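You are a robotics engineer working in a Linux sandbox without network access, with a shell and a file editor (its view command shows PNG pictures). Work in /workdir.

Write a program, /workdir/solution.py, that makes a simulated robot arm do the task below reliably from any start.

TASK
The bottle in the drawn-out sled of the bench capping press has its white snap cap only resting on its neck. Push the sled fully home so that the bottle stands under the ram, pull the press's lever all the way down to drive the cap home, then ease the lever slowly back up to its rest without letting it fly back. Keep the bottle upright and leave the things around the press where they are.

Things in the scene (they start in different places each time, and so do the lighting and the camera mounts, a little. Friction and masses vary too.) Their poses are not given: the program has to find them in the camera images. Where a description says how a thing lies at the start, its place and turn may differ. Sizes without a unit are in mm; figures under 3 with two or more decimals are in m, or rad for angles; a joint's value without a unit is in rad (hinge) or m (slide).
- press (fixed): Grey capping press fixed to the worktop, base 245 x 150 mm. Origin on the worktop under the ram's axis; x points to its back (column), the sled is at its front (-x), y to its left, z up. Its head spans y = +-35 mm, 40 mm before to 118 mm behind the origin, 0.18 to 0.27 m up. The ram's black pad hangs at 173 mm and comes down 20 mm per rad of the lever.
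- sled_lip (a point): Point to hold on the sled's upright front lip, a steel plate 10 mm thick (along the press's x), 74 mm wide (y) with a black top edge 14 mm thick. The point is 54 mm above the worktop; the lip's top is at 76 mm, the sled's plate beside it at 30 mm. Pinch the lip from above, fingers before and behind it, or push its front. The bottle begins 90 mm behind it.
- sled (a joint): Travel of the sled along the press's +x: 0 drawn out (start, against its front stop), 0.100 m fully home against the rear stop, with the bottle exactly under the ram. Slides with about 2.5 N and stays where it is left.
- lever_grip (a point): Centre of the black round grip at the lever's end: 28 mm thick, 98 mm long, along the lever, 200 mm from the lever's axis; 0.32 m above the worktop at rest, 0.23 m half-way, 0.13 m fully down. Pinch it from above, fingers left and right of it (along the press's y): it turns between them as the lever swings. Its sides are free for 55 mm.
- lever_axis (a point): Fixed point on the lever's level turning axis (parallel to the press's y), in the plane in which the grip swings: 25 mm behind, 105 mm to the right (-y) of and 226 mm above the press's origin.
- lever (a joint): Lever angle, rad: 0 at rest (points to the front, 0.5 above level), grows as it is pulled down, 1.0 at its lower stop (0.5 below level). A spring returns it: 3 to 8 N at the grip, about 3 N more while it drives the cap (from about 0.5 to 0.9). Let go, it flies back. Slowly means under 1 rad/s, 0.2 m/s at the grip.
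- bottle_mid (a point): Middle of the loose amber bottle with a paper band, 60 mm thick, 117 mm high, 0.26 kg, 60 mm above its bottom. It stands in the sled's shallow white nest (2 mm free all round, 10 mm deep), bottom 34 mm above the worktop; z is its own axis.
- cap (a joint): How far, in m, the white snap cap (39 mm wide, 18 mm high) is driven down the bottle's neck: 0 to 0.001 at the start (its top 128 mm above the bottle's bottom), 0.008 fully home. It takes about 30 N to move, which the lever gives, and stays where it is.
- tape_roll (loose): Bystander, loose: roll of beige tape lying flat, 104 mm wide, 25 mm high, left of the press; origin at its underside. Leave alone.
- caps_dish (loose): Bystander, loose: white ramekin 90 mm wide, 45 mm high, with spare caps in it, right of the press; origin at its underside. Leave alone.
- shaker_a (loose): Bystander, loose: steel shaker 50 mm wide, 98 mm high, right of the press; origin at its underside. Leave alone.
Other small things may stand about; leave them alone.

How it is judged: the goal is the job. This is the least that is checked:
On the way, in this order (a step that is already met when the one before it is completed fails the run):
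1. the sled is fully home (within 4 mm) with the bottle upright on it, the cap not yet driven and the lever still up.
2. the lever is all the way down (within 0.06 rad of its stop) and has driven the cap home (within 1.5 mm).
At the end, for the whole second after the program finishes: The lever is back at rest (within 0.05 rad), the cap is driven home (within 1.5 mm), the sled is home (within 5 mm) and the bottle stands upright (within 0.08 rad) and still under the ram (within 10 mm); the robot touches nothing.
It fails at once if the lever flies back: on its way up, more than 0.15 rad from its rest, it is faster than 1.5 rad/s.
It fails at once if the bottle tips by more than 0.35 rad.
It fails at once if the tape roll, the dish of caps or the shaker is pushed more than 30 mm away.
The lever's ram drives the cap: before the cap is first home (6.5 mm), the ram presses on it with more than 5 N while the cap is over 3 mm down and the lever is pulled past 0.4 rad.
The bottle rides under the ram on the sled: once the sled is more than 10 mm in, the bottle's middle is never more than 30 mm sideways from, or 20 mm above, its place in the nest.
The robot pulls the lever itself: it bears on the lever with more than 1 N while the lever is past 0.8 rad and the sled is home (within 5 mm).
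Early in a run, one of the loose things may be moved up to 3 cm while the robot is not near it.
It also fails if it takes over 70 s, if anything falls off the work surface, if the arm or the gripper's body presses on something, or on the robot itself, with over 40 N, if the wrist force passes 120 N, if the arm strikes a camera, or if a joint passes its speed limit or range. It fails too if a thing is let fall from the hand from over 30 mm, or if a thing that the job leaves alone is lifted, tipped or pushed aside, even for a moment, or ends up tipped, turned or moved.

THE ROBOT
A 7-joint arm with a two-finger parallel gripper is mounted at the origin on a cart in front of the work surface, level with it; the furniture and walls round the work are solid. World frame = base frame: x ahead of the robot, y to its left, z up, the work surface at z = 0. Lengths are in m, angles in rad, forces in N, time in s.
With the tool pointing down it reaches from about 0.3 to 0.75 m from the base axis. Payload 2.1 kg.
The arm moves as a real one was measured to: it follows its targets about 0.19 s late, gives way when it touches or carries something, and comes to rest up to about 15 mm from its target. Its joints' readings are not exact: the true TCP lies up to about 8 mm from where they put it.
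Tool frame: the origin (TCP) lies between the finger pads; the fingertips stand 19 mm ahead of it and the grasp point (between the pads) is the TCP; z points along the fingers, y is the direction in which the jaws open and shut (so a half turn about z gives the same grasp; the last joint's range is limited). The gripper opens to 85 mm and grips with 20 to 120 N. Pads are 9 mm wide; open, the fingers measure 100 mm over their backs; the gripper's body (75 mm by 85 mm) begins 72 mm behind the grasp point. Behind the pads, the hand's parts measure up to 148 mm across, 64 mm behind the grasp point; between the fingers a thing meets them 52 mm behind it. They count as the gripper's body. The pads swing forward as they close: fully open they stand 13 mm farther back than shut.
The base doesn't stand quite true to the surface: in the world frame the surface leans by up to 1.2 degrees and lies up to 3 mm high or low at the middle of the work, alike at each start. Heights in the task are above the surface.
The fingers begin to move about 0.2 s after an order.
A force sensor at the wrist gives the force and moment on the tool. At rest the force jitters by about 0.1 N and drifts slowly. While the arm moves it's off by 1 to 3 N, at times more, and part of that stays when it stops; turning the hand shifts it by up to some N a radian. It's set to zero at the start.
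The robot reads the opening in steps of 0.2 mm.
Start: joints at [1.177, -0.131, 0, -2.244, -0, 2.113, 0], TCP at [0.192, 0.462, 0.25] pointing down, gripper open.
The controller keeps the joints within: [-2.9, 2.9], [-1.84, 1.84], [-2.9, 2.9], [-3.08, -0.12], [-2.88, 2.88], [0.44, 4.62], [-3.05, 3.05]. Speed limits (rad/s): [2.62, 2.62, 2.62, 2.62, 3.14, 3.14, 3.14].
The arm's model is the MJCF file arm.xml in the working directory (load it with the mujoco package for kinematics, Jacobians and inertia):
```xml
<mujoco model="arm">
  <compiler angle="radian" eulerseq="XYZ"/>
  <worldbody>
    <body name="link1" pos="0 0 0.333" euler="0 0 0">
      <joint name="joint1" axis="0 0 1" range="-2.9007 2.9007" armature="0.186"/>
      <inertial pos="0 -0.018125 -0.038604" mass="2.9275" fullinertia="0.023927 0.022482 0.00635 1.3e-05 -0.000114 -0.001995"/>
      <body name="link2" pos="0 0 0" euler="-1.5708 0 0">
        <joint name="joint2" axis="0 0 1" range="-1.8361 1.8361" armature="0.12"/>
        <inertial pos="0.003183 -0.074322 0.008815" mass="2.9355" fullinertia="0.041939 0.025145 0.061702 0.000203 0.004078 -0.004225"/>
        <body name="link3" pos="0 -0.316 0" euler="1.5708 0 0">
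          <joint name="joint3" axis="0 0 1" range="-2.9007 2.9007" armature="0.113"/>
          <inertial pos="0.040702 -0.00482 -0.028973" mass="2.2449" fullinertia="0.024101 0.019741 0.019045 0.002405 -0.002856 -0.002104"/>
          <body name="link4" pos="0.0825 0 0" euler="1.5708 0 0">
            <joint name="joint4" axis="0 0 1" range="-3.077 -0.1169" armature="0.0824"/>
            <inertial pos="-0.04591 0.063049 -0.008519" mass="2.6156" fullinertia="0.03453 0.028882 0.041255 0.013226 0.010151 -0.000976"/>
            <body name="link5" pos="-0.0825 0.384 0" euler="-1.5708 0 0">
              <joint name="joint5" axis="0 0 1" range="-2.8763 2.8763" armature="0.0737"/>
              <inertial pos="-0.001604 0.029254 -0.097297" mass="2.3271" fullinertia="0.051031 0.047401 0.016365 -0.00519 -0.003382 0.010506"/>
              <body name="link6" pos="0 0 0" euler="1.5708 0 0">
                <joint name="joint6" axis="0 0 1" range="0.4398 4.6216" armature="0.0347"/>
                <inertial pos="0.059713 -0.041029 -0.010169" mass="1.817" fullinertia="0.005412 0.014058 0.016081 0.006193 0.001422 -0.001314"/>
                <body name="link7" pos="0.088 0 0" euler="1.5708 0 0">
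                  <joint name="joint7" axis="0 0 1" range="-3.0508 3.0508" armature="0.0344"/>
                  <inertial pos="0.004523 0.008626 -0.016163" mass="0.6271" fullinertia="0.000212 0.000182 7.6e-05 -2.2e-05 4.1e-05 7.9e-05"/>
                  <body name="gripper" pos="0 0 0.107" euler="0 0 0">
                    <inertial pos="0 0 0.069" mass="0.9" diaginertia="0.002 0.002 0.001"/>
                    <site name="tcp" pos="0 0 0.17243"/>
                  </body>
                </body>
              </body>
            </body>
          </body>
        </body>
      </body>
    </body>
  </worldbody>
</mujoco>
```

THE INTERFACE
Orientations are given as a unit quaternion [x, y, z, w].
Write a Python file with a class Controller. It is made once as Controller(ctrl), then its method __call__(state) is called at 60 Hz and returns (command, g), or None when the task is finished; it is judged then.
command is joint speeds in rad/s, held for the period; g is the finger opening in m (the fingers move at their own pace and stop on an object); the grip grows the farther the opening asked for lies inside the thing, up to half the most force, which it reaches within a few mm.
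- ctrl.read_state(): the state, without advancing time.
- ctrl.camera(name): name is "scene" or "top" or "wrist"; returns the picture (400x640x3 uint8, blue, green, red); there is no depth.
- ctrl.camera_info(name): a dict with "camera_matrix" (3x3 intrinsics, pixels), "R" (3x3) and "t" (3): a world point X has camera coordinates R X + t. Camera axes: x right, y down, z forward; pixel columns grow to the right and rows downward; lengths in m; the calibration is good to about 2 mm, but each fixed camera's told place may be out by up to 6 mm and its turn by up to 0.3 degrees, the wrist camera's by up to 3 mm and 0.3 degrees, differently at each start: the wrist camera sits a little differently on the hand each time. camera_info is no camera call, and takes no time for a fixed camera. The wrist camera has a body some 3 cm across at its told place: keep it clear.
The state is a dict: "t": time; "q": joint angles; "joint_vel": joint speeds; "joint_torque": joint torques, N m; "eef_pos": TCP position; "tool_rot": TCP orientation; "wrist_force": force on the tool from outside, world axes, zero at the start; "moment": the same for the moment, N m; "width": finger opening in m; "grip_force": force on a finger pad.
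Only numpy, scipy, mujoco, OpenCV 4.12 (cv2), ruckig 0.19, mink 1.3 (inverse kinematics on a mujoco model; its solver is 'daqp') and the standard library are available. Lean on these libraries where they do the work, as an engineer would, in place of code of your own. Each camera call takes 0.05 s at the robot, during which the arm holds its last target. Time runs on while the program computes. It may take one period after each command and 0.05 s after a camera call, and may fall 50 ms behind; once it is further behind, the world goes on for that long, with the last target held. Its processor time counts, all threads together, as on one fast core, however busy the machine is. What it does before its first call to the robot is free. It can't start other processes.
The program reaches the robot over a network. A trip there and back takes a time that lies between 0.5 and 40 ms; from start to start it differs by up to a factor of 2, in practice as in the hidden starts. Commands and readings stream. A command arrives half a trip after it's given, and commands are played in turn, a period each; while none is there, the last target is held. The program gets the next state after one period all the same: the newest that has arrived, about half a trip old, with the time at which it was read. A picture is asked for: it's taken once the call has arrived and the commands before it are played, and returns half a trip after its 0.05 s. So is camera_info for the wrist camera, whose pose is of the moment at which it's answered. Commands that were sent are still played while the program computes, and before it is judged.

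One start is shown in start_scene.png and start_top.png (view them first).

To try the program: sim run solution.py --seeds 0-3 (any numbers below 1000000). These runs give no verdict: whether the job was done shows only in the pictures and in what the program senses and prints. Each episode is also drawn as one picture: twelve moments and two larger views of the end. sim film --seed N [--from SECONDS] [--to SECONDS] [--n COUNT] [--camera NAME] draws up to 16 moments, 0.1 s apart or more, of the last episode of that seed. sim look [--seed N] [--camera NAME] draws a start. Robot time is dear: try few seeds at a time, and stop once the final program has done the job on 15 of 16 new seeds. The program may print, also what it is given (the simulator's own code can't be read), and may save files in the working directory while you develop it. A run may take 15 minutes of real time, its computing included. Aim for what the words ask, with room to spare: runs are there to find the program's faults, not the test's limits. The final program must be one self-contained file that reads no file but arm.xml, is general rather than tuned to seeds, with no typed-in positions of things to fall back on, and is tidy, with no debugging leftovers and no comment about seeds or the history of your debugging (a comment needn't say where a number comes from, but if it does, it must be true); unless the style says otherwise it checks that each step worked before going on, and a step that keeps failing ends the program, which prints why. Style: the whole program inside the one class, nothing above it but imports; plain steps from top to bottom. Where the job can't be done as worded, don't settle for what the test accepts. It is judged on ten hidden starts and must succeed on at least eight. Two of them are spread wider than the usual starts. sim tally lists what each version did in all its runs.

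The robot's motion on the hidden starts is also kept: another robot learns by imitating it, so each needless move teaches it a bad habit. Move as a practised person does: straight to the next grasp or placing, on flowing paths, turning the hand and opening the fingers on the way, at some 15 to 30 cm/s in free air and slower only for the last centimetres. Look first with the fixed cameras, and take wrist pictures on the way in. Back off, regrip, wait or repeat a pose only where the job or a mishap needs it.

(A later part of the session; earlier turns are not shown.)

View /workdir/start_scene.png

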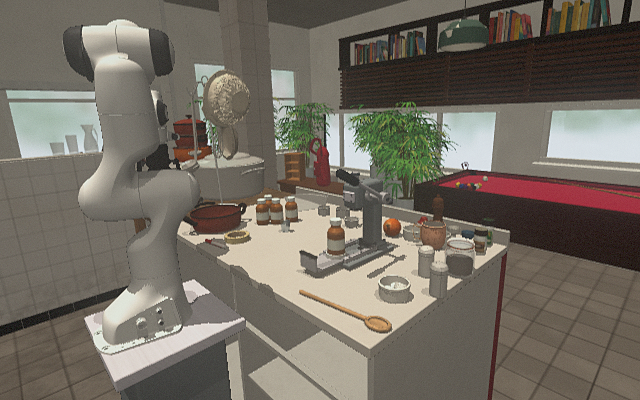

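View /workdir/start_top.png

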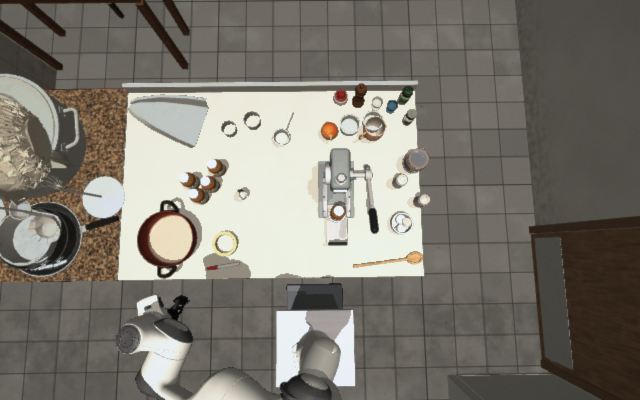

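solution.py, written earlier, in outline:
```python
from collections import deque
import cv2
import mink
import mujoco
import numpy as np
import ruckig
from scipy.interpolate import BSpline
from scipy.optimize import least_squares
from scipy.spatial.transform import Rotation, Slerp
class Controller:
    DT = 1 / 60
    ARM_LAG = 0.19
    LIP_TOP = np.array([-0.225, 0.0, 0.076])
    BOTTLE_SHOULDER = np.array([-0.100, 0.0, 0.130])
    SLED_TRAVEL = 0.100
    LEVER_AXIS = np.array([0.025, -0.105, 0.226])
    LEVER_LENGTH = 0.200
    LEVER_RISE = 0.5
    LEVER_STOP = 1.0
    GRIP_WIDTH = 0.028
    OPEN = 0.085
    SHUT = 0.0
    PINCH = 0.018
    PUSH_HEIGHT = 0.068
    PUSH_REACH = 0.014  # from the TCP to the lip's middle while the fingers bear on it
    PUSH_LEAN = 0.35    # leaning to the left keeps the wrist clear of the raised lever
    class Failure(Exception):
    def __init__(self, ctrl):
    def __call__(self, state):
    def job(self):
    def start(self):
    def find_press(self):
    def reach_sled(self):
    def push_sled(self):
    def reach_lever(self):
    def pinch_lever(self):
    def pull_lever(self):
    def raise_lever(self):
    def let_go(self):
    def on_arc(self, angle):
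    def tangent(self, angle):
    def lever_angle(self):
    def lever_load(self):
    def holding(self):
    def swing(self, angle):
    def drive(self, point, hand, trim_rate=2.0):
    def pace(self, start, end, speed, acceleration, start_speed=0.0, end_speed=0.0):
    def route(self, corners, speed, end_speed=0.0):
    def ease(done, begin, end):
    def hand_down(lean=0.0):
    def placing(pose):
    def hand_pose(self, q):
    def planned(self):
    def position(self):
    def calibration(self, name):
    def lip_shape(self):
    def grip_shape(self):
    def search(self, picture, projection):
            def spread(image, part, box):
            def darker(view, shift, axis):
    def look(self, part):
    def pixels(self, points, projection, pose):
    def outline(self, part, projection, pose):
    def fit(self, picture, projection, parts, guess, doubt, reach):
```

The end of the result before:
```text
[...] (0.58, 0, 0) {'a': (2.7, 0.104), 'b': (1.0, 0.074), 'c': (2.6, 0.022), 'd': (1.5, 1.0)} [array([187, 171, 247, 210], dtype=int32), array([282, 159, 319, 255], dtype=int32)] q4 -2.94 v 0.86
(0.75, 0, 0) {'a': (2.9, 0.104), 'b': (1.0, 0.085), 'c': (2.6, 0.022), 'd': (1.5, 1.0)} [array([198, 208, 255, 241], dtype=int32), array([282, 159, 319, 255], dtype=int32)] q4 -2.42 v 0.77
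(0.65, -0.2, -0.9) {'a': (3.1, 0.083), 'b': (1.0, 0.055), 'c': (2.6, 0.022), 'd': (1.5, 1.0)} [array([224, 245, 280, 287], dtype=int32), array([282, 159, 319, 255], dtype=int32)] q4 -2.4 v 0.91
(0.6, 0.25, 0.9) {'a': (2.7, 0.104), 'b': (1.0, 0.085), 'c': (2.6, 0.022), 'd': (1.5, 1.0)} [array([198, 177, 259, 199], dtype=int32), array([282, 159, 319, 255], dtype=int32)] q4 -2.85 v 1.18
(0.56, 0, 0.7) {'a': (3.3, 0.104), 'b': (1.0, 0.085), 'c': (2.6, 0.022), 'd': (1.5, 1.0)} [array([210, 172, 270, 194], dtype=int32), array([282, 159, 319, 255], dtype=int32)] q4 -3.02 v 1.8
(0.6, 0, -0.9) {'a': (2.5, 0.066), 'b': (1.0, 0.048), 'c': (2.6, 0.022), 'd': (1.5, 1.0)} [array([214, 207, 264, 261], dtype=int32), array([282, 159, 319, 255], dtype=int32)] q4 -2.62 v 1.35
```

```bash
cd /workdir; cat solution.py wrap.txt > dev.py; sim run dev.py --seeds 3; python -c "import matplotlib; print('mpl')"
```

```text
seed 3: ran (15.38 s, 0.12 s of it while the program computed)
  peaks (forces smoothed over 0.04 s; joint_speed as a share of its limit): {'wrist_N': 24.49, 'joint_speed': 0.43}
  printed:
    fit t=0.00 [0.6333 0.0835 0.     0.6283] -> [ 0.6363  0.0786 -0.      0.6018] cpu 0.027
    fit t=2.23 [ 0.6363  0.0786 -0.      0.6018] -> [0.6332 0.0867 0.0006 0.6026] cpu 0.014
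    fit t=7.25 [0.6332 0.0867 0.0006 0.6026] -> [ 0.6455  0.0776 -0.0034  0.5997] cpu 0.023
    Done: sled home, lever pulled to its stop and eased back to rest.
    log 0
seed 3 drawn, picture: /workdir/pics/film_5_3.png
1 run
Traceback (most recent call last):
  File "<string>", line 1, in <module>
    import matplotlib; print('mpl')
    ^^^^^^^^^^^^^^^^^
ModuleNotFoundError: No module named 'matplotlib'
```

```bash
cd /workdir; cat > show.py <<'E'
import pickle,sys,cv2,numpy as np
from solution import Controller
np.set_printoptions(precision=1,suppress=True,linewidth=220,floatmode='fixed')
L=pickle.load(open(f'd/r{sys.argv[1]}.pkl','rb'));c=Controller(None)
for r in L['rows'][::int(sys.argv[2])]:
    c.frame=r['frame'];cmd=(np.linalg.inv(c.placing(c.frame))@c.hand_pose(r['sent']))[:3,3]
    x,_,z=r['pos']-c.LEVER_AXIS
    print('%.2f %-11s'%(r['t'],r['phase']),r['ref']*1e3,r['pos']*1e3,'off',(cmd-r['ref'])*1e3,'F',r['F'],'w %.1f gf %.0f a %.3f r %.0f'%(r['width']*1e3,r['grip_force'],.5-np.arctan2(z,-x),np.hypot(x,z)*1e3),r['give']*1e3)
out=[]
for pic,P,parts,g,a,r,t in L['fits'][1:]:
    r=c.fit(pic,P,parts,g,*a);v=cv2.resize(pic,None,fx=3,fy=3,interpolation=0)
    for u in c.dbg2[2]: cv2.circle(v,tuple(np.int32(u*3+1.5)),1,(0,0,255),-1)
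    for u in c.dbg2[1]: cv2.circle(v,tuple(np.int32(u*3+1.5)),1,(0,255,0),-1)
    out.append(v[300:1100,400:1400])
cv2.imwrite('m.png',np.hstack(out))
E
python show.py 0 8
```

View /workdir/m.png

View /workdir/pics/film_5_3.png

```text
0.00 reach_sled  [-149.7  567.3  250.0] [-149.7  567.3  250.0] off [0.0 0.0 0.0] F [0.0 0.0 0.0] w 85.3 gf 0 a 0.364 r 176 [0.0 0.0 0.0]
0.31 reach_sled  [-150.3  565.4  250.0] [-149.7  567.3  250.0] off [-0.0 -0.0  0.0] F [0.0 0.0 0.0] w 85.3 gf 0 a 0.364 r 176 [0.0 0.0 0.0]
0.44 reach_sled  [-152.8  556.5  249.9] [-149.8  567.2  249.9] off [-0.0 -0.0  0.0] F [0.2 0.2 0.0] w 85.0 gf 0 a 0.364 r 176 [0.0 0.0 0.0]
0.57 reach_sled  [-157.4  539.8  249.9] [-150.1  564.9  248.3] off [-0.2 -0.6  0.2] F [-0.3  0.7  0.6] w 85.0 gf 0 a 0.374 r 177 [0.0 0.0 0.0]
0.71 reach_sled  [-164.1  515.5  249.7] [-151.4  555.5  245.4] off [-1.1 -2.0  0.8] F [ 0.4  1.1 -0.2] w 85.0 gf 0 a 0.390 r 177 [0.0 0.0 0.0]
0.84 reach_sled  [-172.9  483.6  249.2] [-154.5  536.5  244.0] off [-2.9 -4.1  1.5] F [ 0.8  1.8 -1.3] w 85.0 gf 0 a 0.400 r 180 [0.0 0.0 0.0]
0.97 reach_sled  [-182.6  447.7  248.3] [-159.8  507.6  244.5] off [-5.6 -6.0  1.7] F [ 0.7  1.0 -0.7] w 85.0 gf 0 a 0.400 r 186 [0.0 0.0 0.0]
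1.11 reach_sled  [-192.3  411.7  247.0] [-168.0  470.9  245.5] off [-8.8 -7.4  1.1] F [ 0.9 -0.0 -1.1] w 85.0 gf 0 a 0.399 r 194 [0.0 0.0 0.0]
1.24 reach_sled  [-201.8  375.6  245.2] [-179.4  431.8  245.6] off [-11.7  -7.9   0.2] F [ 0.4 -0.2  0.3] w 85.0 gf 0 a 0.404 r 205 [0.0 0.0 0.0]
1.38 reach_sled  [-211.2  339.6  243.0] [-193.2  393.7  244.2] off [-13.7  -7.7  -0.6] F [-0.5 -0.5  1.2] w 85.0 gf 0 a 0.417 r 219 [0.0 0.0 0.0]
1.51 reach_sled  [-220.5  303.5  240.0] [-206.9  357.0  241.6] off [-14.5  -7.2  -1.0] F [-0.0 -0.5 -1.0] w 80.3 gf 0 a 0.433 r 232 [0.0 0.0 0.0]
1.64 reach_sled  [-229.5  267.5  236.3] [-219.2  321.0  238.3] off [-14.5  -6.6  -0.9] F [-1.0 -0.1  0.5] w 60.3 gf 0 a 0.450 r 244 [0.0 0.0 0.0]
1.77 reach_sled  [-238.2  231.5  231.6] [-230.9  285.0  234.9] off [-13.9  -6.1  -0.2] F [ 0.3 -0.9  0.7] w 40.4 gf 0 a 0.465 r 256 [0.0 0.0 0.0]
1.91 reach_sled  [-246.5  195.6  225.5] [-242.9  249.0  231.7] off [-12.5  -5.6   0.6] F [-0.3 -1.2 -1.2] w 20.4 gf 0 a 0.479 r 268 [0.0 0.0 0.0]
2.04 reach_sled  [-254.4  160.0  217.8] [-252.1  213.4  228.2] off [-10.7  -5.1   1.1] F [-0.9  0.5  0.5] w 0.8 gf 0 a 0.492 r 277 [0.0 0.0 0.0]
2.17 reach_sled  [-261.6  124.8  207.6] [-259.3  178.0  223.0] off [-9.1 -4.8  1.3] F [-0.4  0.5 -0.2] w 0.0 gf 0 a 0.511 r 284 [0.0 0.0 0.0]
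2.37 reach_sled  [-267.7   90.7  193.6] [-271.1  124.4  212.5] off [-7.5 -4.7  0.7] F [ 0.7 -1.1 -0.1] w 0.0 gf 0 a 0.546 r 296 [0.0 0.0 0.0]
2.50 reach_sled  [-272.0   59.5  173.9] [-276.4   99.1  204.2] off [-5.4 -4.2 -0.8] F [-0.9 -0.5  0.4] w 0.0 gf 0 a 0.572 r 302 [0.0 0.0 0.0]
2.63 reach_sled  [-274.1   33.9  146.9] [-278.5   73.6  191.9] off [-3.4 -2.6 -3.2] F [ 0.5 -0.0 -0.7] w 0.0 gf 0 a 0.612 r 305 [0.0 0.0 0.0]
2.77 reach_sled  [-275.4   15.0  117.1] [-281.3   46.8  172.0] off [-1.8 -0.9 -7.6] F [ 0.5 -0.8  0.5] w 0.0 gf 0 a 0.675 r 311 [0.0 0.0 0.0]
2.90 reach_sled  [-273.9    4.4   91.1] [-285.8   25.8  142.4] off [  0.1   1.2 -13.3] F [-0.6 -0.6 -0.6] w 0.0 gf 0 a 0.763 r 322 [0.0 0.0 0.0]
3.03 reach_sled  [-266.0    0.4   73.4] [-287.7   13.5  109.6] off [  2.5   2.4 -18.5] F [-1.2 -0.9 -0.8] w 0.0 gf 0 a 0.856 r 334 [0.0 0.0 0.0]
3.17 reach_sled  [-255.1    0.0   68.3] [-282.8    8.4   80.1] off [  5.5   1.6 -21.3] F [-1.2  0.2 -1.0] w 0.0 gf 0 a 0.943 r 341 [0.0 0.0 0.0]
3.30 push_sled   [-246.8    0.0   68.0] [-270.7    6.7   59.2] off [  8.8  -0.2 -20.6] F [-0.1 -0.8 -1.2] w 0.0 gf 0 a 1.014 r 340 [0.0 0.0 0.0]
3.43 push_sled   [-235.2    0.0   68.0] [-256.0    4.1   49.5] off [ 11.3  -1.5 -16.9] F [-0.6 -0.1 -0.7] w 0.0 gf 0 a 1.061 r 332 [0.0 0.0 0.0]
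3.57 push_sled   [-220.6    0.0   68.0] [-239.2    1.7   48.9] off [ 11.9  -2.0 -11.9] F [-0.5  0.4 -0.2] w 0.0 gf 0 a 1.090 r 318 [0.0 0.0 0.0]
3.70 push_sled   [-205.9    0.0   68.0] [-227.3    0.8   50.8] off [11.6 -1.8 -7.2] F [-2.9 -0.7 -2.7] w 0.0 gf 1 a 1.107 r 307 [0.0 0.0 0.0]
3.83 push_sled   [-191.3    0.0   68.0] [-217.3    0.8   52.6] off [12.6 -1.2 -2.9] F [-3.2 -0.9 -3.3] w 0.0 gf 2 a 1.121 r 298 [0.0 0.0 0.0]
3.97 push_sled   [-176.6    0.0   68.0] [-203.4    1.4   56.4] off [14.3 -0.5  0.7] F [-3.7 -1.0 -2.9] w 0.0 gf 2 a 1.139 r 284 [0.0 0.0 0.0]
4.10 push_sled   [-162.0    0.0   68.0] [-187.4    2.2   60.9] off [15.8 -0.0  3.1] F [-3.8 -1.3 -3.0] w 0.0 gf 2 a 1.161 r 269 [0.0 0.0 0.0]
4.23 push_sled   [-150.1    0.0   68.0] [-171.0    2.9   64.6] off [16.7  0.1  4.4] F [-2.7 -1.6 -3.4] w 0.0 gf 2 a 1.189 r 254 [0.0 0.0 0.0]
4.37 push_sled   [-144.1    0.0   68.0] [-155.7    3.3   66.9] off [17.3 -0.4  4.9] F [-3.5 -1.7 -3.0] w 0.0 gf 2 a 1.222 r 241 [0.0 0.0 0.0]
4.50 push_sled   [-139.4    0.0   68.0] [-144.1    3.2   67.6] off [17.2 -1.0  5.0] F [-2.7 -0.5 -2.4] w 0.0 gf 1 a 1.253 r 232 [0.0 0.0 0.0]
4.63 push_sled   [-134.8    0.0   68.0] [-136.7    3.0   67.6] off [16.1 -1.6  5.1] F [-2.8  0.2 -1.8] w 0.0 gf 1 a 1.275 r 226 [0.0 0.0 0.0]
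4.77 push_sled   [-130.1    0.0   68.0] [-132.7    2.8   67.4] off [14.9 -2.2  5.2] F [-5.2  1.7  1.1] w 0.0 gf 3 a 1.288 r 224 [0.0 0.0 0.0]
4.90 push_sled   [-125.4    0.0   68.0] [-132.7    2.7   67.6] off [14.5 -2.8  5.3] F [-6.1  1.7 -0.2] w 0.0 gf 3 a 1.288 r 223 [0.0 0.0 0.0]
5.03 push_sled   [-120.8    0.0   68.0] [-132.6    2.7   67.7] off [15.3 -3.3  5.4] F [-7.9  2.5  0.9] w 0.0 gf 4 a 1.288 r 223 [0.0 0.0 0.0]
5.17 push_sled   [-116.1    0.0   68.0] [-132.5    2.7   67.8] off [17.3 -3.8  5.4] F [-10.2   3.0   1.9] w 0.0 gf 5 a 1.288 r 223 [0.0 0.0 0.0]
5.30 reach_lever [-117.5    0.2   68.2] [-132.3    2.6   67.9] off [20.6 -4.5  5.5] F [-13.0   3.9   3.2] w 0.0 gf 7 a 1.288 r 223 [0.0 0.0 0.0]
5.43 reach_lever [-125.3    1.2   70.4] [-132.3    2.6   67.9] off [24.8 -5.5  5.8] F [-14.1   4.5   4.0] w 0.0 gf 7 a 1.288 r 223 [0.0 0.0 0.0]
5.57 reach_lever [-138.2    3.7   79.8] [-132.4    2.5   67.9] off [28.5 -6.4  6.6] F [-13.9   5.5   4.0] w 0.0 gf 7 a 1.288 r 223 [0.0 0.0 0.0]
5.70 reach_lever [-150.3    7.4  100.3] [-132.5    2.5   68.1] off [30.0 -6.7  8.9] F [-9.2  3.3 -2.6] w 0.0 gf 4 a 1.286 r 223 [0.0 0.0 0.0]
5.83 reach_lever [-158.8   11.8  131.0] [-132.3    2.0   72.3] off [27.7 -5.9 13.5] F [-5.9  0.3 -7.0] w 0.0 gf 3 a 1.274 r 220 [0.0 0.0 0.0]
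5.97 reach_lever [-163.3   15.8  167.5] [-128.5    0.7   94.9] off [20.8 -3.3 19.1] F [-1.7  0.8 -3.4] w 0.0 gf 0 a 1.207 r 202 [0.0 0.0 0.0]
6.10 reach_lever [-164.9   19.0  204.7] [-124.0   -2.2  142.4] off [10.1  2.1 21.5] F [ 0.0 -1.3 -1.0] w 0.0 gf 0 a 1.012 r 171 [0.0 0.0 0.0]
6.23 reach_lever [-164.7   20.8  242.0] [-131.9    1.7  194.7] off [-0.4  8.8 19.8] F [-0.7 -0.3  0.4] w 0.0 gf 0 a 0.697 r 160 [0.0 0.0 0.0]
6.37 reach_lever [-163.3   20.9  279.3] [-148.4   12.8  238.0] off [-7.0 14.1 16.5] F [ 0.3  1.2 -0.1] w 0.0 gf 0 a 0.431 r 174 [0.0 0.0 0.0]
6.50 reach_lever [-160.9   18.1  316.4] [-163.1   25.7  273.6] off [-8.9 16.4 14.1] F [-0.9 -0.0  0.3] w 12.2 gf 0 a 0.252 r 194 [0.0 0.0 0.0]
6.63 reach_lever [-157.6   10.4  352.8] [-170.4   33.6  307.4] off [-7.4 15.5 12.9] F [0.3 0.9 0.5] w 32.2 gf 0 a 0.105 r 212 [0.0 0.0 0.0]
6.77 reach_lever [-153.8   -6.2  385.8] [-172.0   32.5  342.5] off [-4.4 12.4 12.1] F [1.1 1.1 0.1] w 52.1 gf 0 a -0.034 r 229 [0.0 0.0 0.0]
6.90 reach_lever [-151.4  -35.9  407.5] [-170.7   21.9  378.5] off [-0.6  7.9 10.3] F [-0.2  0.6 -0.8] w 72.1 gf 0 a -0.162 r 248 [0.0 0.0 0.0]
7.03 reach_lever [-150.6  -72.6  410.5] [-166.9   -1.6  408.9] off [2.9 2.3 6.6] F [0.2 0.1 0.9] w 85.0 gf 0 a -0.261 r 265 [0.0 0.0 0.0]
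7.17 reach_lever [-150.5  -98.6  388.4] [-162.0  -38.4  422.7] off [ 5.6 -3.7  2.0] F [0.4 0.1 0.6] w 85.0 gf 0 a -0.311 r 271 [0.0 0.0 0.0]
7.36 reach_lever [-150.5 -104.1  360.3] [-159.1  -85.9  398.4] off [ 7.4 -7.8 -2.0] F [-0.5 -1.9  1.2] w 85.0 gf 0 a -0.253 r 252 [0.0 0.0 0.0]
7.49 reach_lever [-150.5 -104.9  339.6] [-156.9  -99.3  367.5] off [ 8.6 -8.1 -3.6] F [ 0.5 -1.4 -0.2] w 85.0 gf 0 a -0.161 r 230 [0.0 0.0 0.0]
7.62 reach_lever [-150.5 -105.0  326.9] [-149.8 -108.9  342.0] off [ 8.9 -6.6 -1.8] F [ 0.3 -0.8 -1.1] w 85.0 gf 0 a -0.086 r 210 [0.0 0.0 0.0]
7.76 reach_lever [-150.5 -105.0  322.1] [-143.7 -113.2  325.3] off [ 7.6 -4.4 -0.1] F [-0.2 -0.9 -0.9] w 85.0 gf 0 a -0.032 r 196 [0.0 0.0 0.0]
7.89 pinch_lever [-150.5 -105.0  321.9] [-141.0 -113.2  317.7] off [ 5.2 -2.0  1.5] F [-0.5 -0.5 -0.2] w 85.0 gf 0 a -0.005 r 190 [0.0 0.0 0.0]
8.03 pinch_lever [-150.5 -105.0  321.9] [-140.2 -112.5  316.5] off [2.5 0.2 2.9] F [-0.1 -0.3 -0.3] w 85.0 gf 0 a -0.001 r 188 [0.0 0.0 0.0]
8.16 pinch_lever [-150.5 -105.0  321.9] [-141.7 -110.6  318.8] off [-0.2  2.0  3.9] F [-0.1 -0.4 -0.4] w 72.8 gf 0 a -0.008 r 191 [0.0 0.0 0.0]
8.29 pinch_lever [-150.5 -105.0  321.9] [-144.4 -108.1  321.7] off [-2.1  3.2  4.2] F [-0.3  0.2 -0.1] w 52.8 gf 0 a -0.014 r 195 [0.0 0.0 0.0]
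8.43 pinch_lever [-150.5 -105.0  321.9] [-146.8 -105.1  323.4] off [-3.3  3.6  3.9] F [0.3 4.1 1.6] w 32.9 gf 6 a -0.016 r 198 [0.0 0.0 0.0]
8.56 pull_lever  [-150.7 -104.7  321.4] [-146.8 -101.9  324.1] off [-4.4  2.9  3.3] F [ 2.1 -0.5  0.0] w 25.2 gf 63 a -0.019 r 198 [0.1 0.3 0.0]
8.69 pull_lever  [-153.3 -104.7  316.5] [-146.7 -101.9  324.3] off [-5.4  2.1  2.6] F [ 2.4 -0.1  1.5] w 25.2 gf 63 a -0.020 r 198 [0.1 0.3 0.0]
8.82 pull_lever  [-158.7 -104.7  305.0] [-147.3 -101.9  323.1] off [-6.5  1.5  1.8] F [2.3 0.4 2.8] w 25.2 gf 63 a -0.013 r 198 [0.1 0.3 0.0]
8.96 pull_lever  [-165.0 -104.7  288.2] [-150.2 -101.8  317.6] off [-7.9  1.1  0.4] F [1.6 1.2 4.7] w 25.2 gf 63 a 0.018 r 198 [0.1 0.3 0.0]
9.09 pull_lever  [-170.0 -104.3  270.2] [-155.2 -101.6  306.9] off [-9.8  0.8 -2.0] F [1.3 3.6 6.4] w 25.2 gf 62 a 0.078 r 198 [0.1 0.7 0.0]
9.22 pull_lever  [-173.3 -103.5  251.8] [-161.1 -101.3  291.1] off [-11.9   0.6  -5.2] F [1.3 3.4 7.2] w 25.2 gf 62 a 0.163 r 197 [0.1 1.5 0.0]
9.36 pull_lever  [-174.8 -102.8  233.3] [-166.5 -100.9  271.3] off [-13.8   0.5  -8.1] F [2.5 2.2 6.9] w 25.2 gf 61 a 0.268 r 197 [0.1 2.2 0.0]
9.49 pull_lever  [-174.4 -102.5  214.6] [-169.6 -100.5  251.6] off [-15.4   0.5 -10.7] F [4.0 1.0 7.4] w 25.2 gf 61 a 0.369 r 196 [0.3 2.4 0.0]
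9.62 pull_lever  [-171.3 -102.5  196.0] [-170.7 -100.2  232.4] off [-16.9   0.4 -13.0] F [4.9 0.9 8.3] w 25.2 gf 61 a 0.468 r 196 [1.4 2.4 0.0]
9.76 pull_lever  [-166.0 -102.5  177.7] [-169.9 -100.0  213.6] off [-18.2   0.3 -15.2] F [ 5.4  1.6 10.2] w 25.2 gf 61 a 0.564 r 195 [3.1 2.5 0.0]
9.89 pull_lever  [-158.8 -102.1  159.9] [-167.7  -99.9  197.6] off [-19.1   0.1 -17.9] F [ 4.3  2.4 12.6] w 25.2 gf 62 a 0.646 r 195 [5.0 2.9 0.0]
10.03 pull_lever  [-151.0 -101.6  145.6] [-164.2  -99.7  181.7] off [-19.3  -0.2 -21.5] F [ 3.8  3.2 13.2] w 25.2 gf 62 a 0.730 r 194 [7.1 3.4 0.0]
10.16 pull_lever  [-144.7 -100.8  138.0] [-158.8  -99.5  164.3] off [-18.8  -0.6 -25.4] F [ 4.3  2.2 14.4] w 25.2 gf 63 a 0.824 r 194 [9.8 4.2 0.2]
10.29 pull_lever  [-139.8 -100.7  134.9] [-152.6  -99.4  149.7] off [-17.7  -1.1 -28.6] F [ 3.3  0.2 15.9] w 25.2 gf 64 a 0.906 r 193 [12.8  4.3  0.9]
10.43 pull_lever  [-135.2 -100.5  132.2] [-148.6  -99.5  141.8] off [-16.4  -1.4 -30.7] F [-1.9  3.7 20.7] w 25.2 gf 65 a 0.952 r 193 [15.5  4.5  1.7]
10.56 raise_lever [-133.3  -99.3  132.9] [-148.0  -99.5  140.8] off [-14.1  -1.8 -32.6] F [-4.7  4.5 23.4] w 25.2 gf 65 a 0.958 r 193 [17.5  5.7  2.3]
10.69 raise_lever [-134.1  -98.0  137.5] [-147.9  -99.5  140.7] off [-10.6  -2.2 -35.0] F [-6.2  4.0 23.1] w 25.2 gf 66 a 0.958 r 193 [18.9  7.0  2.6]
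10.82 raise_lever [-137.4  -97.0  146.8] [-147.8  -99.5  140.7] off [ -6.5  -2.4 -36.8] F [-7.1  3.7 22.4] w 25.2 gf 66 a 0.959 r 193 [20.0  8.0  2.7]
10.96 raise_lever [-142.4  -96.2  160.5] [-148.2  -99.5  141.6] off [ -2.3  -2.7 -37.2] F [-7.1  2.9 19.4] w 25.2 gf 65 a 0.953 r 193 [20.6  8.8  2.7]
11.09 raise_lever [-147.1  -95.6  175.8] [-148.8  -99.6  143.0] off [  1.2  -2.7 -35.2] F [-6.7  2.6 14.7] w 25.2 gf 65 a 0.945 r 193 [20.8  9.4  2.7]
11.22 raise_lever [-150.7  -95.1  191.4] [-150.3  -99.7  146.3] off [  3.5  -2.5 -30.0] F [-6.4  2.2  9.8] w 25.2 gf 64 a 0.927 r 193 [20.8  9.9  2.7]
11.36 raise_lever [-153.3  -94.9  207.2] [-153.4  -99.8  153.2] off [  5.0  -1.8 -22.2] F [-7.4  1.4  5.2] w 25.2 gf 63 a 0.888 r 193 [20.6 10.1  2.7]
11.49 raise_lever [-155.6  -94.8  223.1] [-158.7  -99.9  166.9] off [  6.5  -0.6 -13.1] F [-9.8  1.0  2.8] w 25.2 gf 62 a 0.811 r 193 [19.3 10.2  2.7]
11.62 raise_lever [-157.8  -94.8  239.1] [-164.6  -99.9  187.0] off [ 8.6  0.9 -4.4] F [-10.4  -0.3   1.3] w 25.2 gf 62 a 0.703 r 194 [16.9 10.2  2.7]
11.76 raise_lever [-159.3  -94.8  255.0] [-168.7 -100.1  211.0] off [11.3  2.6  2.5] F [-10.3  -0.8   1.4] w 25.2 gf 61 a 0.577 r 194 [14.0 10.2  2.7]
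11.89 raise_lever [-159.6  -94.8  270.8] [-169.8 -100.3  236.9] off [14.1  4.4  6.9] F [-8.8 -1.5  2.4] w 25.2 gf 61 a 0.444 r 195 [10.9 10.2  2.7]
12.03 raise_lever [-157.8  -94.8  286.3] [-167.4 -100.5  262.2] off [16.4  6.4  8.6] F [-7.4 -2.0  2.7] w 25.2 gf 61 a 0.314 r 196 [ 8.7 10.2  2.7]
12.16 raise_lever [-154.5  -94.9  301.4] [-162.4 -100.8  284.2] off [17.7  8.4  8.2] F [-6.2 -3.4  4.0] w 25.2 gf 62 a 0.199 r 196 [ 6.8 10.1  2.7]
12.29 raise_lever [-150.8  -95.2  314.1] [-156.4 -101.0  301.6] off [18.2 10.4  6.6] F [-5.5 -3.7  4.5] w 25.2 gf 62 a 0.105 r 197 [5.1 9.8 2.8]
12.43 raise_lever [-148.0  -95.9  321.8] [-150.3 -101.2  315.6] off [18.0 12.4  4.9] F [-2.7 -5.9  2.4] w 25.2 gf 63 a 0.028 r 197 [4.1 9.1 2.9]
12.56 raise_lever [-146.6  -97.4  324.6] [-145.5 -101.2  324.7] off [17.1 14.1  3.3] F [-1.8 -9.0 -6.0] w 25.2 gf 62 a -0.025 r 197 [4.0 7.6 2.9]
12.69 raise_lever [-146.7  -99.2  324.8] [-145.7 -101.4  324.2] off [16.7 15.6  2.8] F [-4.0 -6.1 -0.2] w 25.2 gf 64 a -0.022 r 197 [3.8 5.8 2.9]
12.82 raise_lever [-147.1 -100.4  324.8] [-145.8 -101.4  324.2] off [16.5 16.6  3.0] F [-4.8 -5.7 -0.1] w 25.2 gf 63 a -0.022 r 197 [3.4 4.6 2.9]
12.96 raise_lever [-147.6 -101.6  324.8] [-145.8 -101.5  324.2] off [16.3 17.2  3.2] F [-4.8 -5.5 -0.4] w 25.2 gf 63 a -0.022 r 197 [2.9 3.4 2.9]
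13.09 let_go      [-147.7 -101.7  324.8] [-145.8 -101.5  324.2] off [16.3 17.2  3.2] F [-4.7 -5.0 -0.7] w 25.2 gf 63 a -0.022 r 197 [2.9 3.3 2.9]
13.22 let_go      [-147.7 -101.7  324.8] [-145.8 -101.4  324.0] off [16.3 17.2  3.2] F [-4.3 -5.3 -1.5] w 27.7 gf 7 a -0.021 r 197 [2.9 3.3 2.9]
13.36 let_go      [-147.7 -101.7  324.8] [-139.5  -92.7  323.1] off [16.3 17.2  3.2] F [-0.6 -0.5  0.6] w 47.4 gf 0 a -0.034 r 191 [2.9 3.3 2.9]
13.49 let_go      [-147.7 -101.7  329.6] [-135.5  -87.8  323.5] off [16.3 17.3  3.2] F [ 0.4 -0.2 -0.0] w 67.5 gf 0 a -0.046 r 188 [2.9 3.3 2.9]
13.62 let_go      [-147.7 -101.7  347.6] [-135.0  -86.9  325.0] off [16.2 17.7  3.3] F [-0.3 -0.5 -1.1] w 84.8 gf 0 a -0.054 r 188 [2.9 3.3 2.9]
13.76 let_go      [-147.7 -101.7  372.6] [-135.0  -86.6  333.3] off [16.2 18.3  3.3] F [-0.8 -0.4 -0.9] w 85.0 gf 0 a -0.091 r 193 [2.9 3.3 2.9]
13.89 let_go      [-147.7 -101.7  390.2] [-134.4  -86.8  352.5] off [16.1 18.7  3.3] F [-1.2 -1.0 -0.9] w 85.0 gf 0 a -0.171 r 204 [2.9 3.3 2.9]
14.03 let_go      [-147.7 -101.7  394.8] [-133.5  -87.2  375.9] off [16.1 18.8  3.3] F [-0.8  0.6  0.6] w 85.0 gf 0 a -0.257 r 218 [2.9 3.3 2.9]
```

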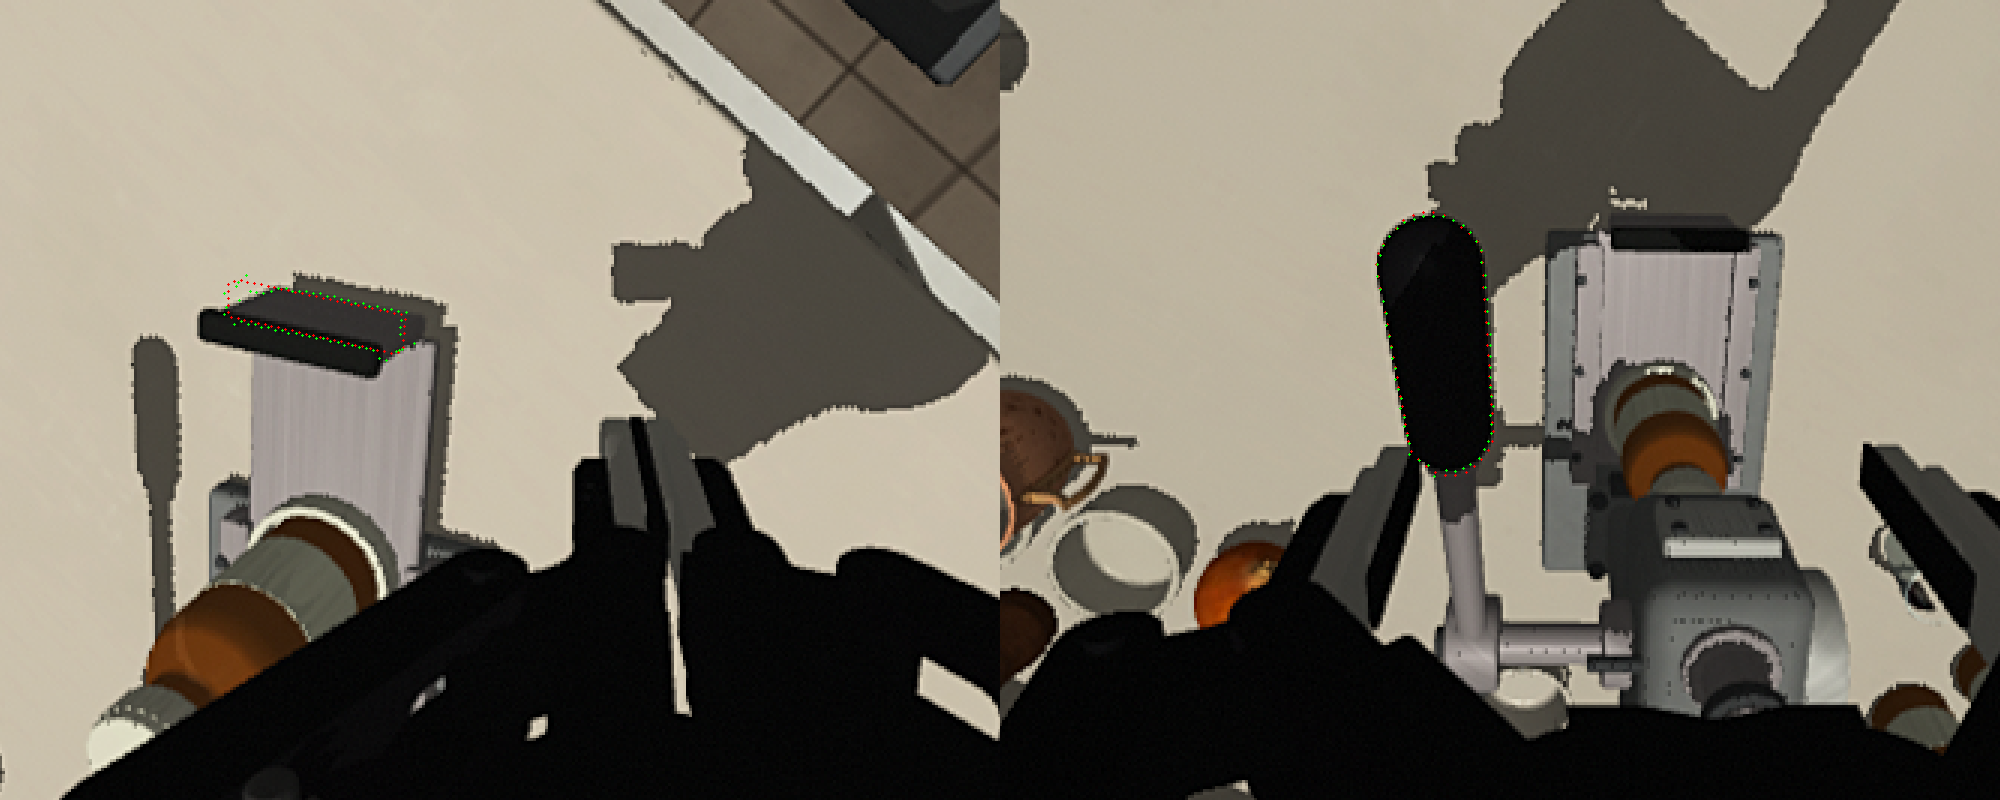

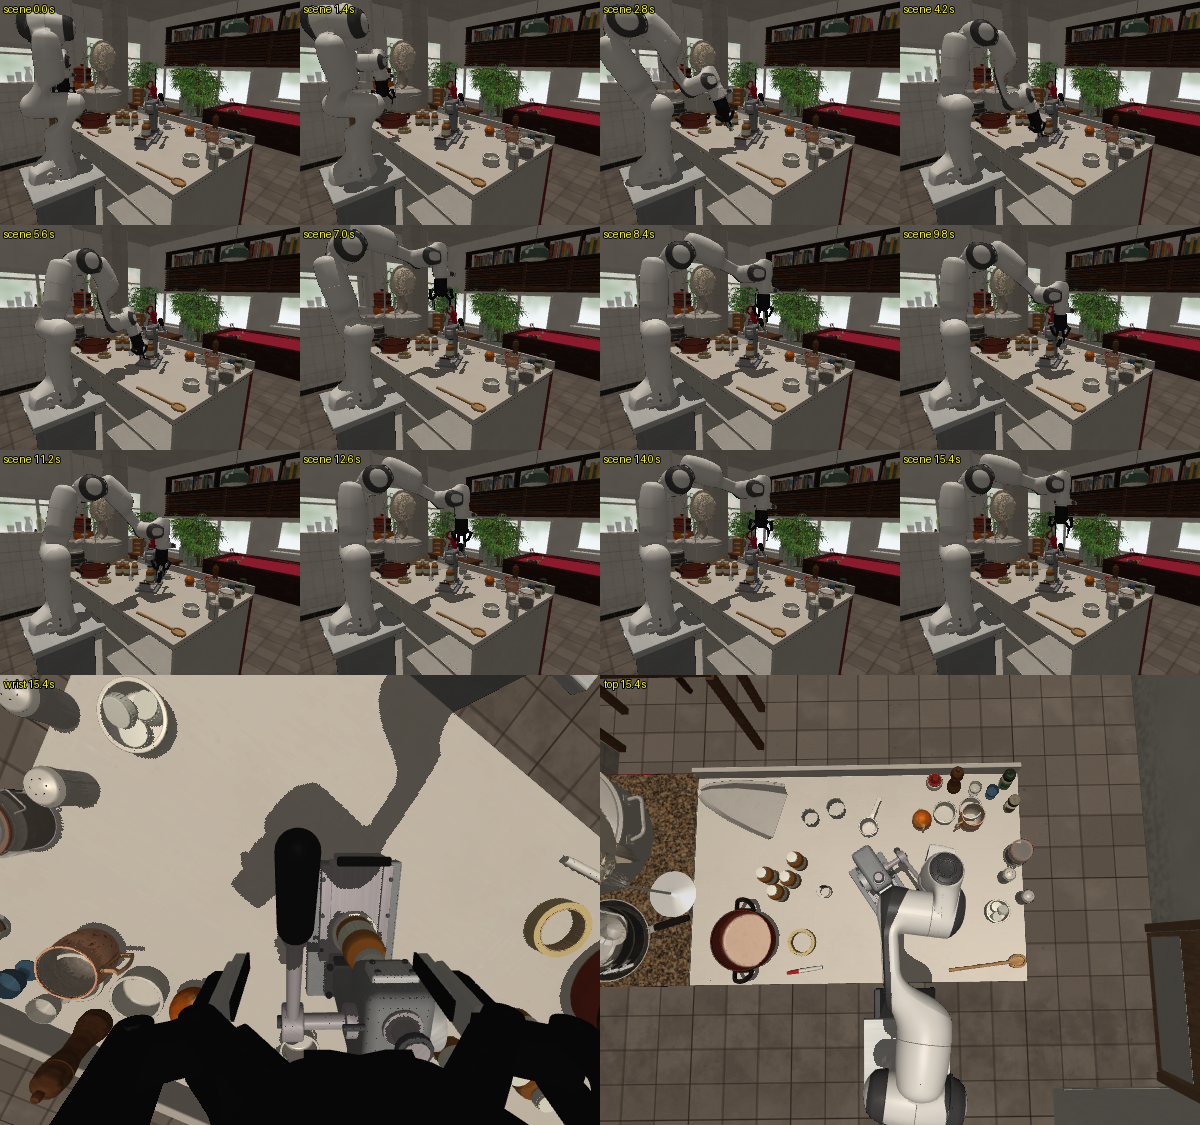

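```bash
cd /workdir; cat > idn.py <<'E'
import pickle,sys,numpy as np,mujoco
from scipy.signal import savgol_filter as sg
np.set_printoptions(precision=2,suppress=True,linewidth=200)
L=pickle.load(open('d/r0.pkl','rb'))['rows'][1:]
g=lambda k:np.array([r[k] for r in L])
t,q,v,tau,sent,F,M=map(g,('t','q','joint_vel','joint_torque','sent','wrist_force','moment'))
m=mujoco.MjModel.from_xml_path('arm.xml');D=mujoco.MjData(m)
a=sg(v,9,2,deriv=1,delta=1/60,axis=0);G=[];Js=[];I=[]
for i in range(len(t)):
    D.qpos[:]=q[i];D.qvel[:]=v[i];mujoco.mj_forward(m,D);G.append(D.qfrc_bias.copy())
    J=np.zeros((6,7));mujoco.mj_jacSite(m,D,J[:3],J[3:],0);Js.append(J);o=np.zeros(7);mujoco.mj_mulM(m,D,o,a[i]);I.append(o)
G,Js,I=map(np.array,(G,Js,I));u=tau-G
ext=np.einsum('nij,ni->nj',Js,np.c_[F,M])
for d in (0,.02,.04,.06,.08):
    e=np.column_stack([np.interp(t-d,t,s) for s in sent.T])-q
    A=[]
    for x in(e,-v):
        for j in range(7): z=np.zeros_like(x);z[:,j]=x[:,j];A.append(z.ravel())
        for sl in(slice(0,3),slice(3,6)): A.append(np.einsum('nij,nik,nk->nj',Js[:,sl],Js[:,sl],x).ravel())
    nb=len(A)
    for j in range(7):
        z=np.zeros_like(x);z[:,j]=np.tanh(v[:,j]/.02);A.append(-z.ravel())
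    for j in range(7):
        z=np.zeros_like(x);z[:,j]=1;A.append(z.ravel())
    A=np.array(A).T
    for nm,y in(('tau',u),('dyn',I-ext)):
        p=np.linalg.lstsq(A,y.ravel(),rcond=None)[0]
        print(d,nm,'K',p[:9],'D',p[9:18],'fr',p[18:25],'b',p[25:],'rms',(A@p-y.ravel()).reshape(-1,7).std(0))
E
python idn.py
```

```text
0 tau K [ 12.41  27.88  45.83   2.    13.55  10.26   2.48 260.58  11.55] D [ 4.43  7.49  2.15  1.45  2.36  1.89  0.69 41.27  0.68] fr [-0.53 -0.33  0.14 -0.19 -0.28 -0.36 -0.37] b [ 0.16  0.58  0.03  0.21  0.16 -0.05 -0.03] rms [0.54 1.23 0.37 0.75 0.38 0.53 0.19]
0 dyn K [  2.65  16.75  27.67   5.7   14.84  21.07  -2.61 295.55  28.79] D [ 2.57  4.19 -5.9   3.31  2.44  3.64 -0.46 48.13  3.56] fr [0.02 0.86 1.01 0.2  0.91 1.01 0.05] b [ 0.4   0.62  0.43 -0.07  0.23  0.5  -0.04] rms [0.62 0.95 0.54 0.98 0.6  0.79 0.25]
0.02 tau K [ 19.05  32.99  44.01   5.11  15.87  12.67   3.86 274.11   9.77] D [ 5.32  8.32  5.39  2.42  2.55  2.21  0.89 39.56  0.54] fr [-0.45 -0.28 -0.02 -0.16 -0.26 -0.36 -0.32] b [ 0.08  0.52 -0.02  0.21  0.14 -0.05 -0.01] rms [0.46 1.02 0.34 0.65 0.33 0.52 0.16]
0.02 dyn K [  7.08  19.57  24.28   9.99  17.61  26.88  -2.33 310.5   27.13] D [ 3.11  4.66 -2.4   4.5   2.66  4.44 -0.38 46.4   3.21] fr [0.08 0.86 0.81 0.24 0.94 1.05 0.09] b [ 0.31  0.57  0.37 -0.07  0.2   0.5  -0.01] rms [0.59 0.84 0.52 0.9  0.56 0.75 0.2 ]
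0.04 tau K [ 26.26  38.83  42.87   8.26  18.06  15.47   5.64 285.03   8.2 ] D [ 6.08  9.18  8.74  3.3   2.63  2.51  1.1  36.64  0.53] fr [-0.36 -0.24 -0.18 -0.15 -0.24 -0.35 -0.26] b [ 0.    0.46 -0.06  0.22  0.12 -0.05 -0.01] rms [0.39 0.81 0.34 0.56 0.29 0.52 0.13]
0.04 dyn K [ 11.44  22.75  21.52  14.28  20.27  33.39  -1.89 323.01  25.52] D [ 3.5   5.15  1.24  5.56  2.76  5.14 -0.3  43.44  2.97] fr [0.12 0.86 0.63 0.25 0.97 1.1  0.13] b [ 0.23  0.52  0.31 -0.06  0.18  0.5   0.01] rms [0.57 0.77 0.52 0.84 0.52 0.7  0.17]
0.06 tau K [ 32.37  44.96  42.12  10.6   19.86  18.39   7.82 293.5    6.94] D [ 6.4   9.91 12.08  3.9   2.55  2.72  1.31 32.81  0.64] fr [-0.3  -0.21 -0.32 -0.17 -0.22 -0.34 -0.19] b [-0.07  0.4  -0.1   0.23  0.1  -0.05  0.  ] rms [0.36 0.61 0.36 0.51 0.26 0.51 0.1 ]
0.06 dyn K [ 14.35  25.87  19.08  17.5   22.51  39.88  -1.25 333.2   24.08] D [ 3.51  5.53  4.88  6.25  2.69  5.59 -0.21 39.52  2.85] fr [0.15 0.85 0.45 0.23 1.   1.15 0.18] b [ 0.16  0.47  0.26 -0.05  0.16  0.5   0.03] rms [0.59 0.78 0.55 0.82 0.5  0.65 0.14]
0.08 tau K [ 35.09  50.49  41.18  11.15  20.99  20.95  10.23 300.5    6.05] D [ 6.03 10.32 15.32  4.04  2.31  2.76  1.46 28.54  0.84] fr [-0.29 -0.2  -0.46 -0.24 -0.22 -0.32 -0.1 ] b [-0.12  0.33 -0.14  0.25  0.09 -0.04  0.01] rms [0.38 0.48 0.4  0.51 0.24 0.49 0.08]
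0.08 dyn K [ 14.09  28.12  16.4   18.48  23.98  45.26  -0.43 341.88  22.96] D [ 2.97  5.63  8.43  6.37  2.41  5.61 -0.13 35.1   2.83] fr [0.12 0.82 0.27 0.15 1.02 1.2  0.24] b [ 0.11  0.42  0.21 -0.03  0.14  0.5   0.05] rms [0.64 0.86 0.6  0.84 0.49 0.61 0.13]
```

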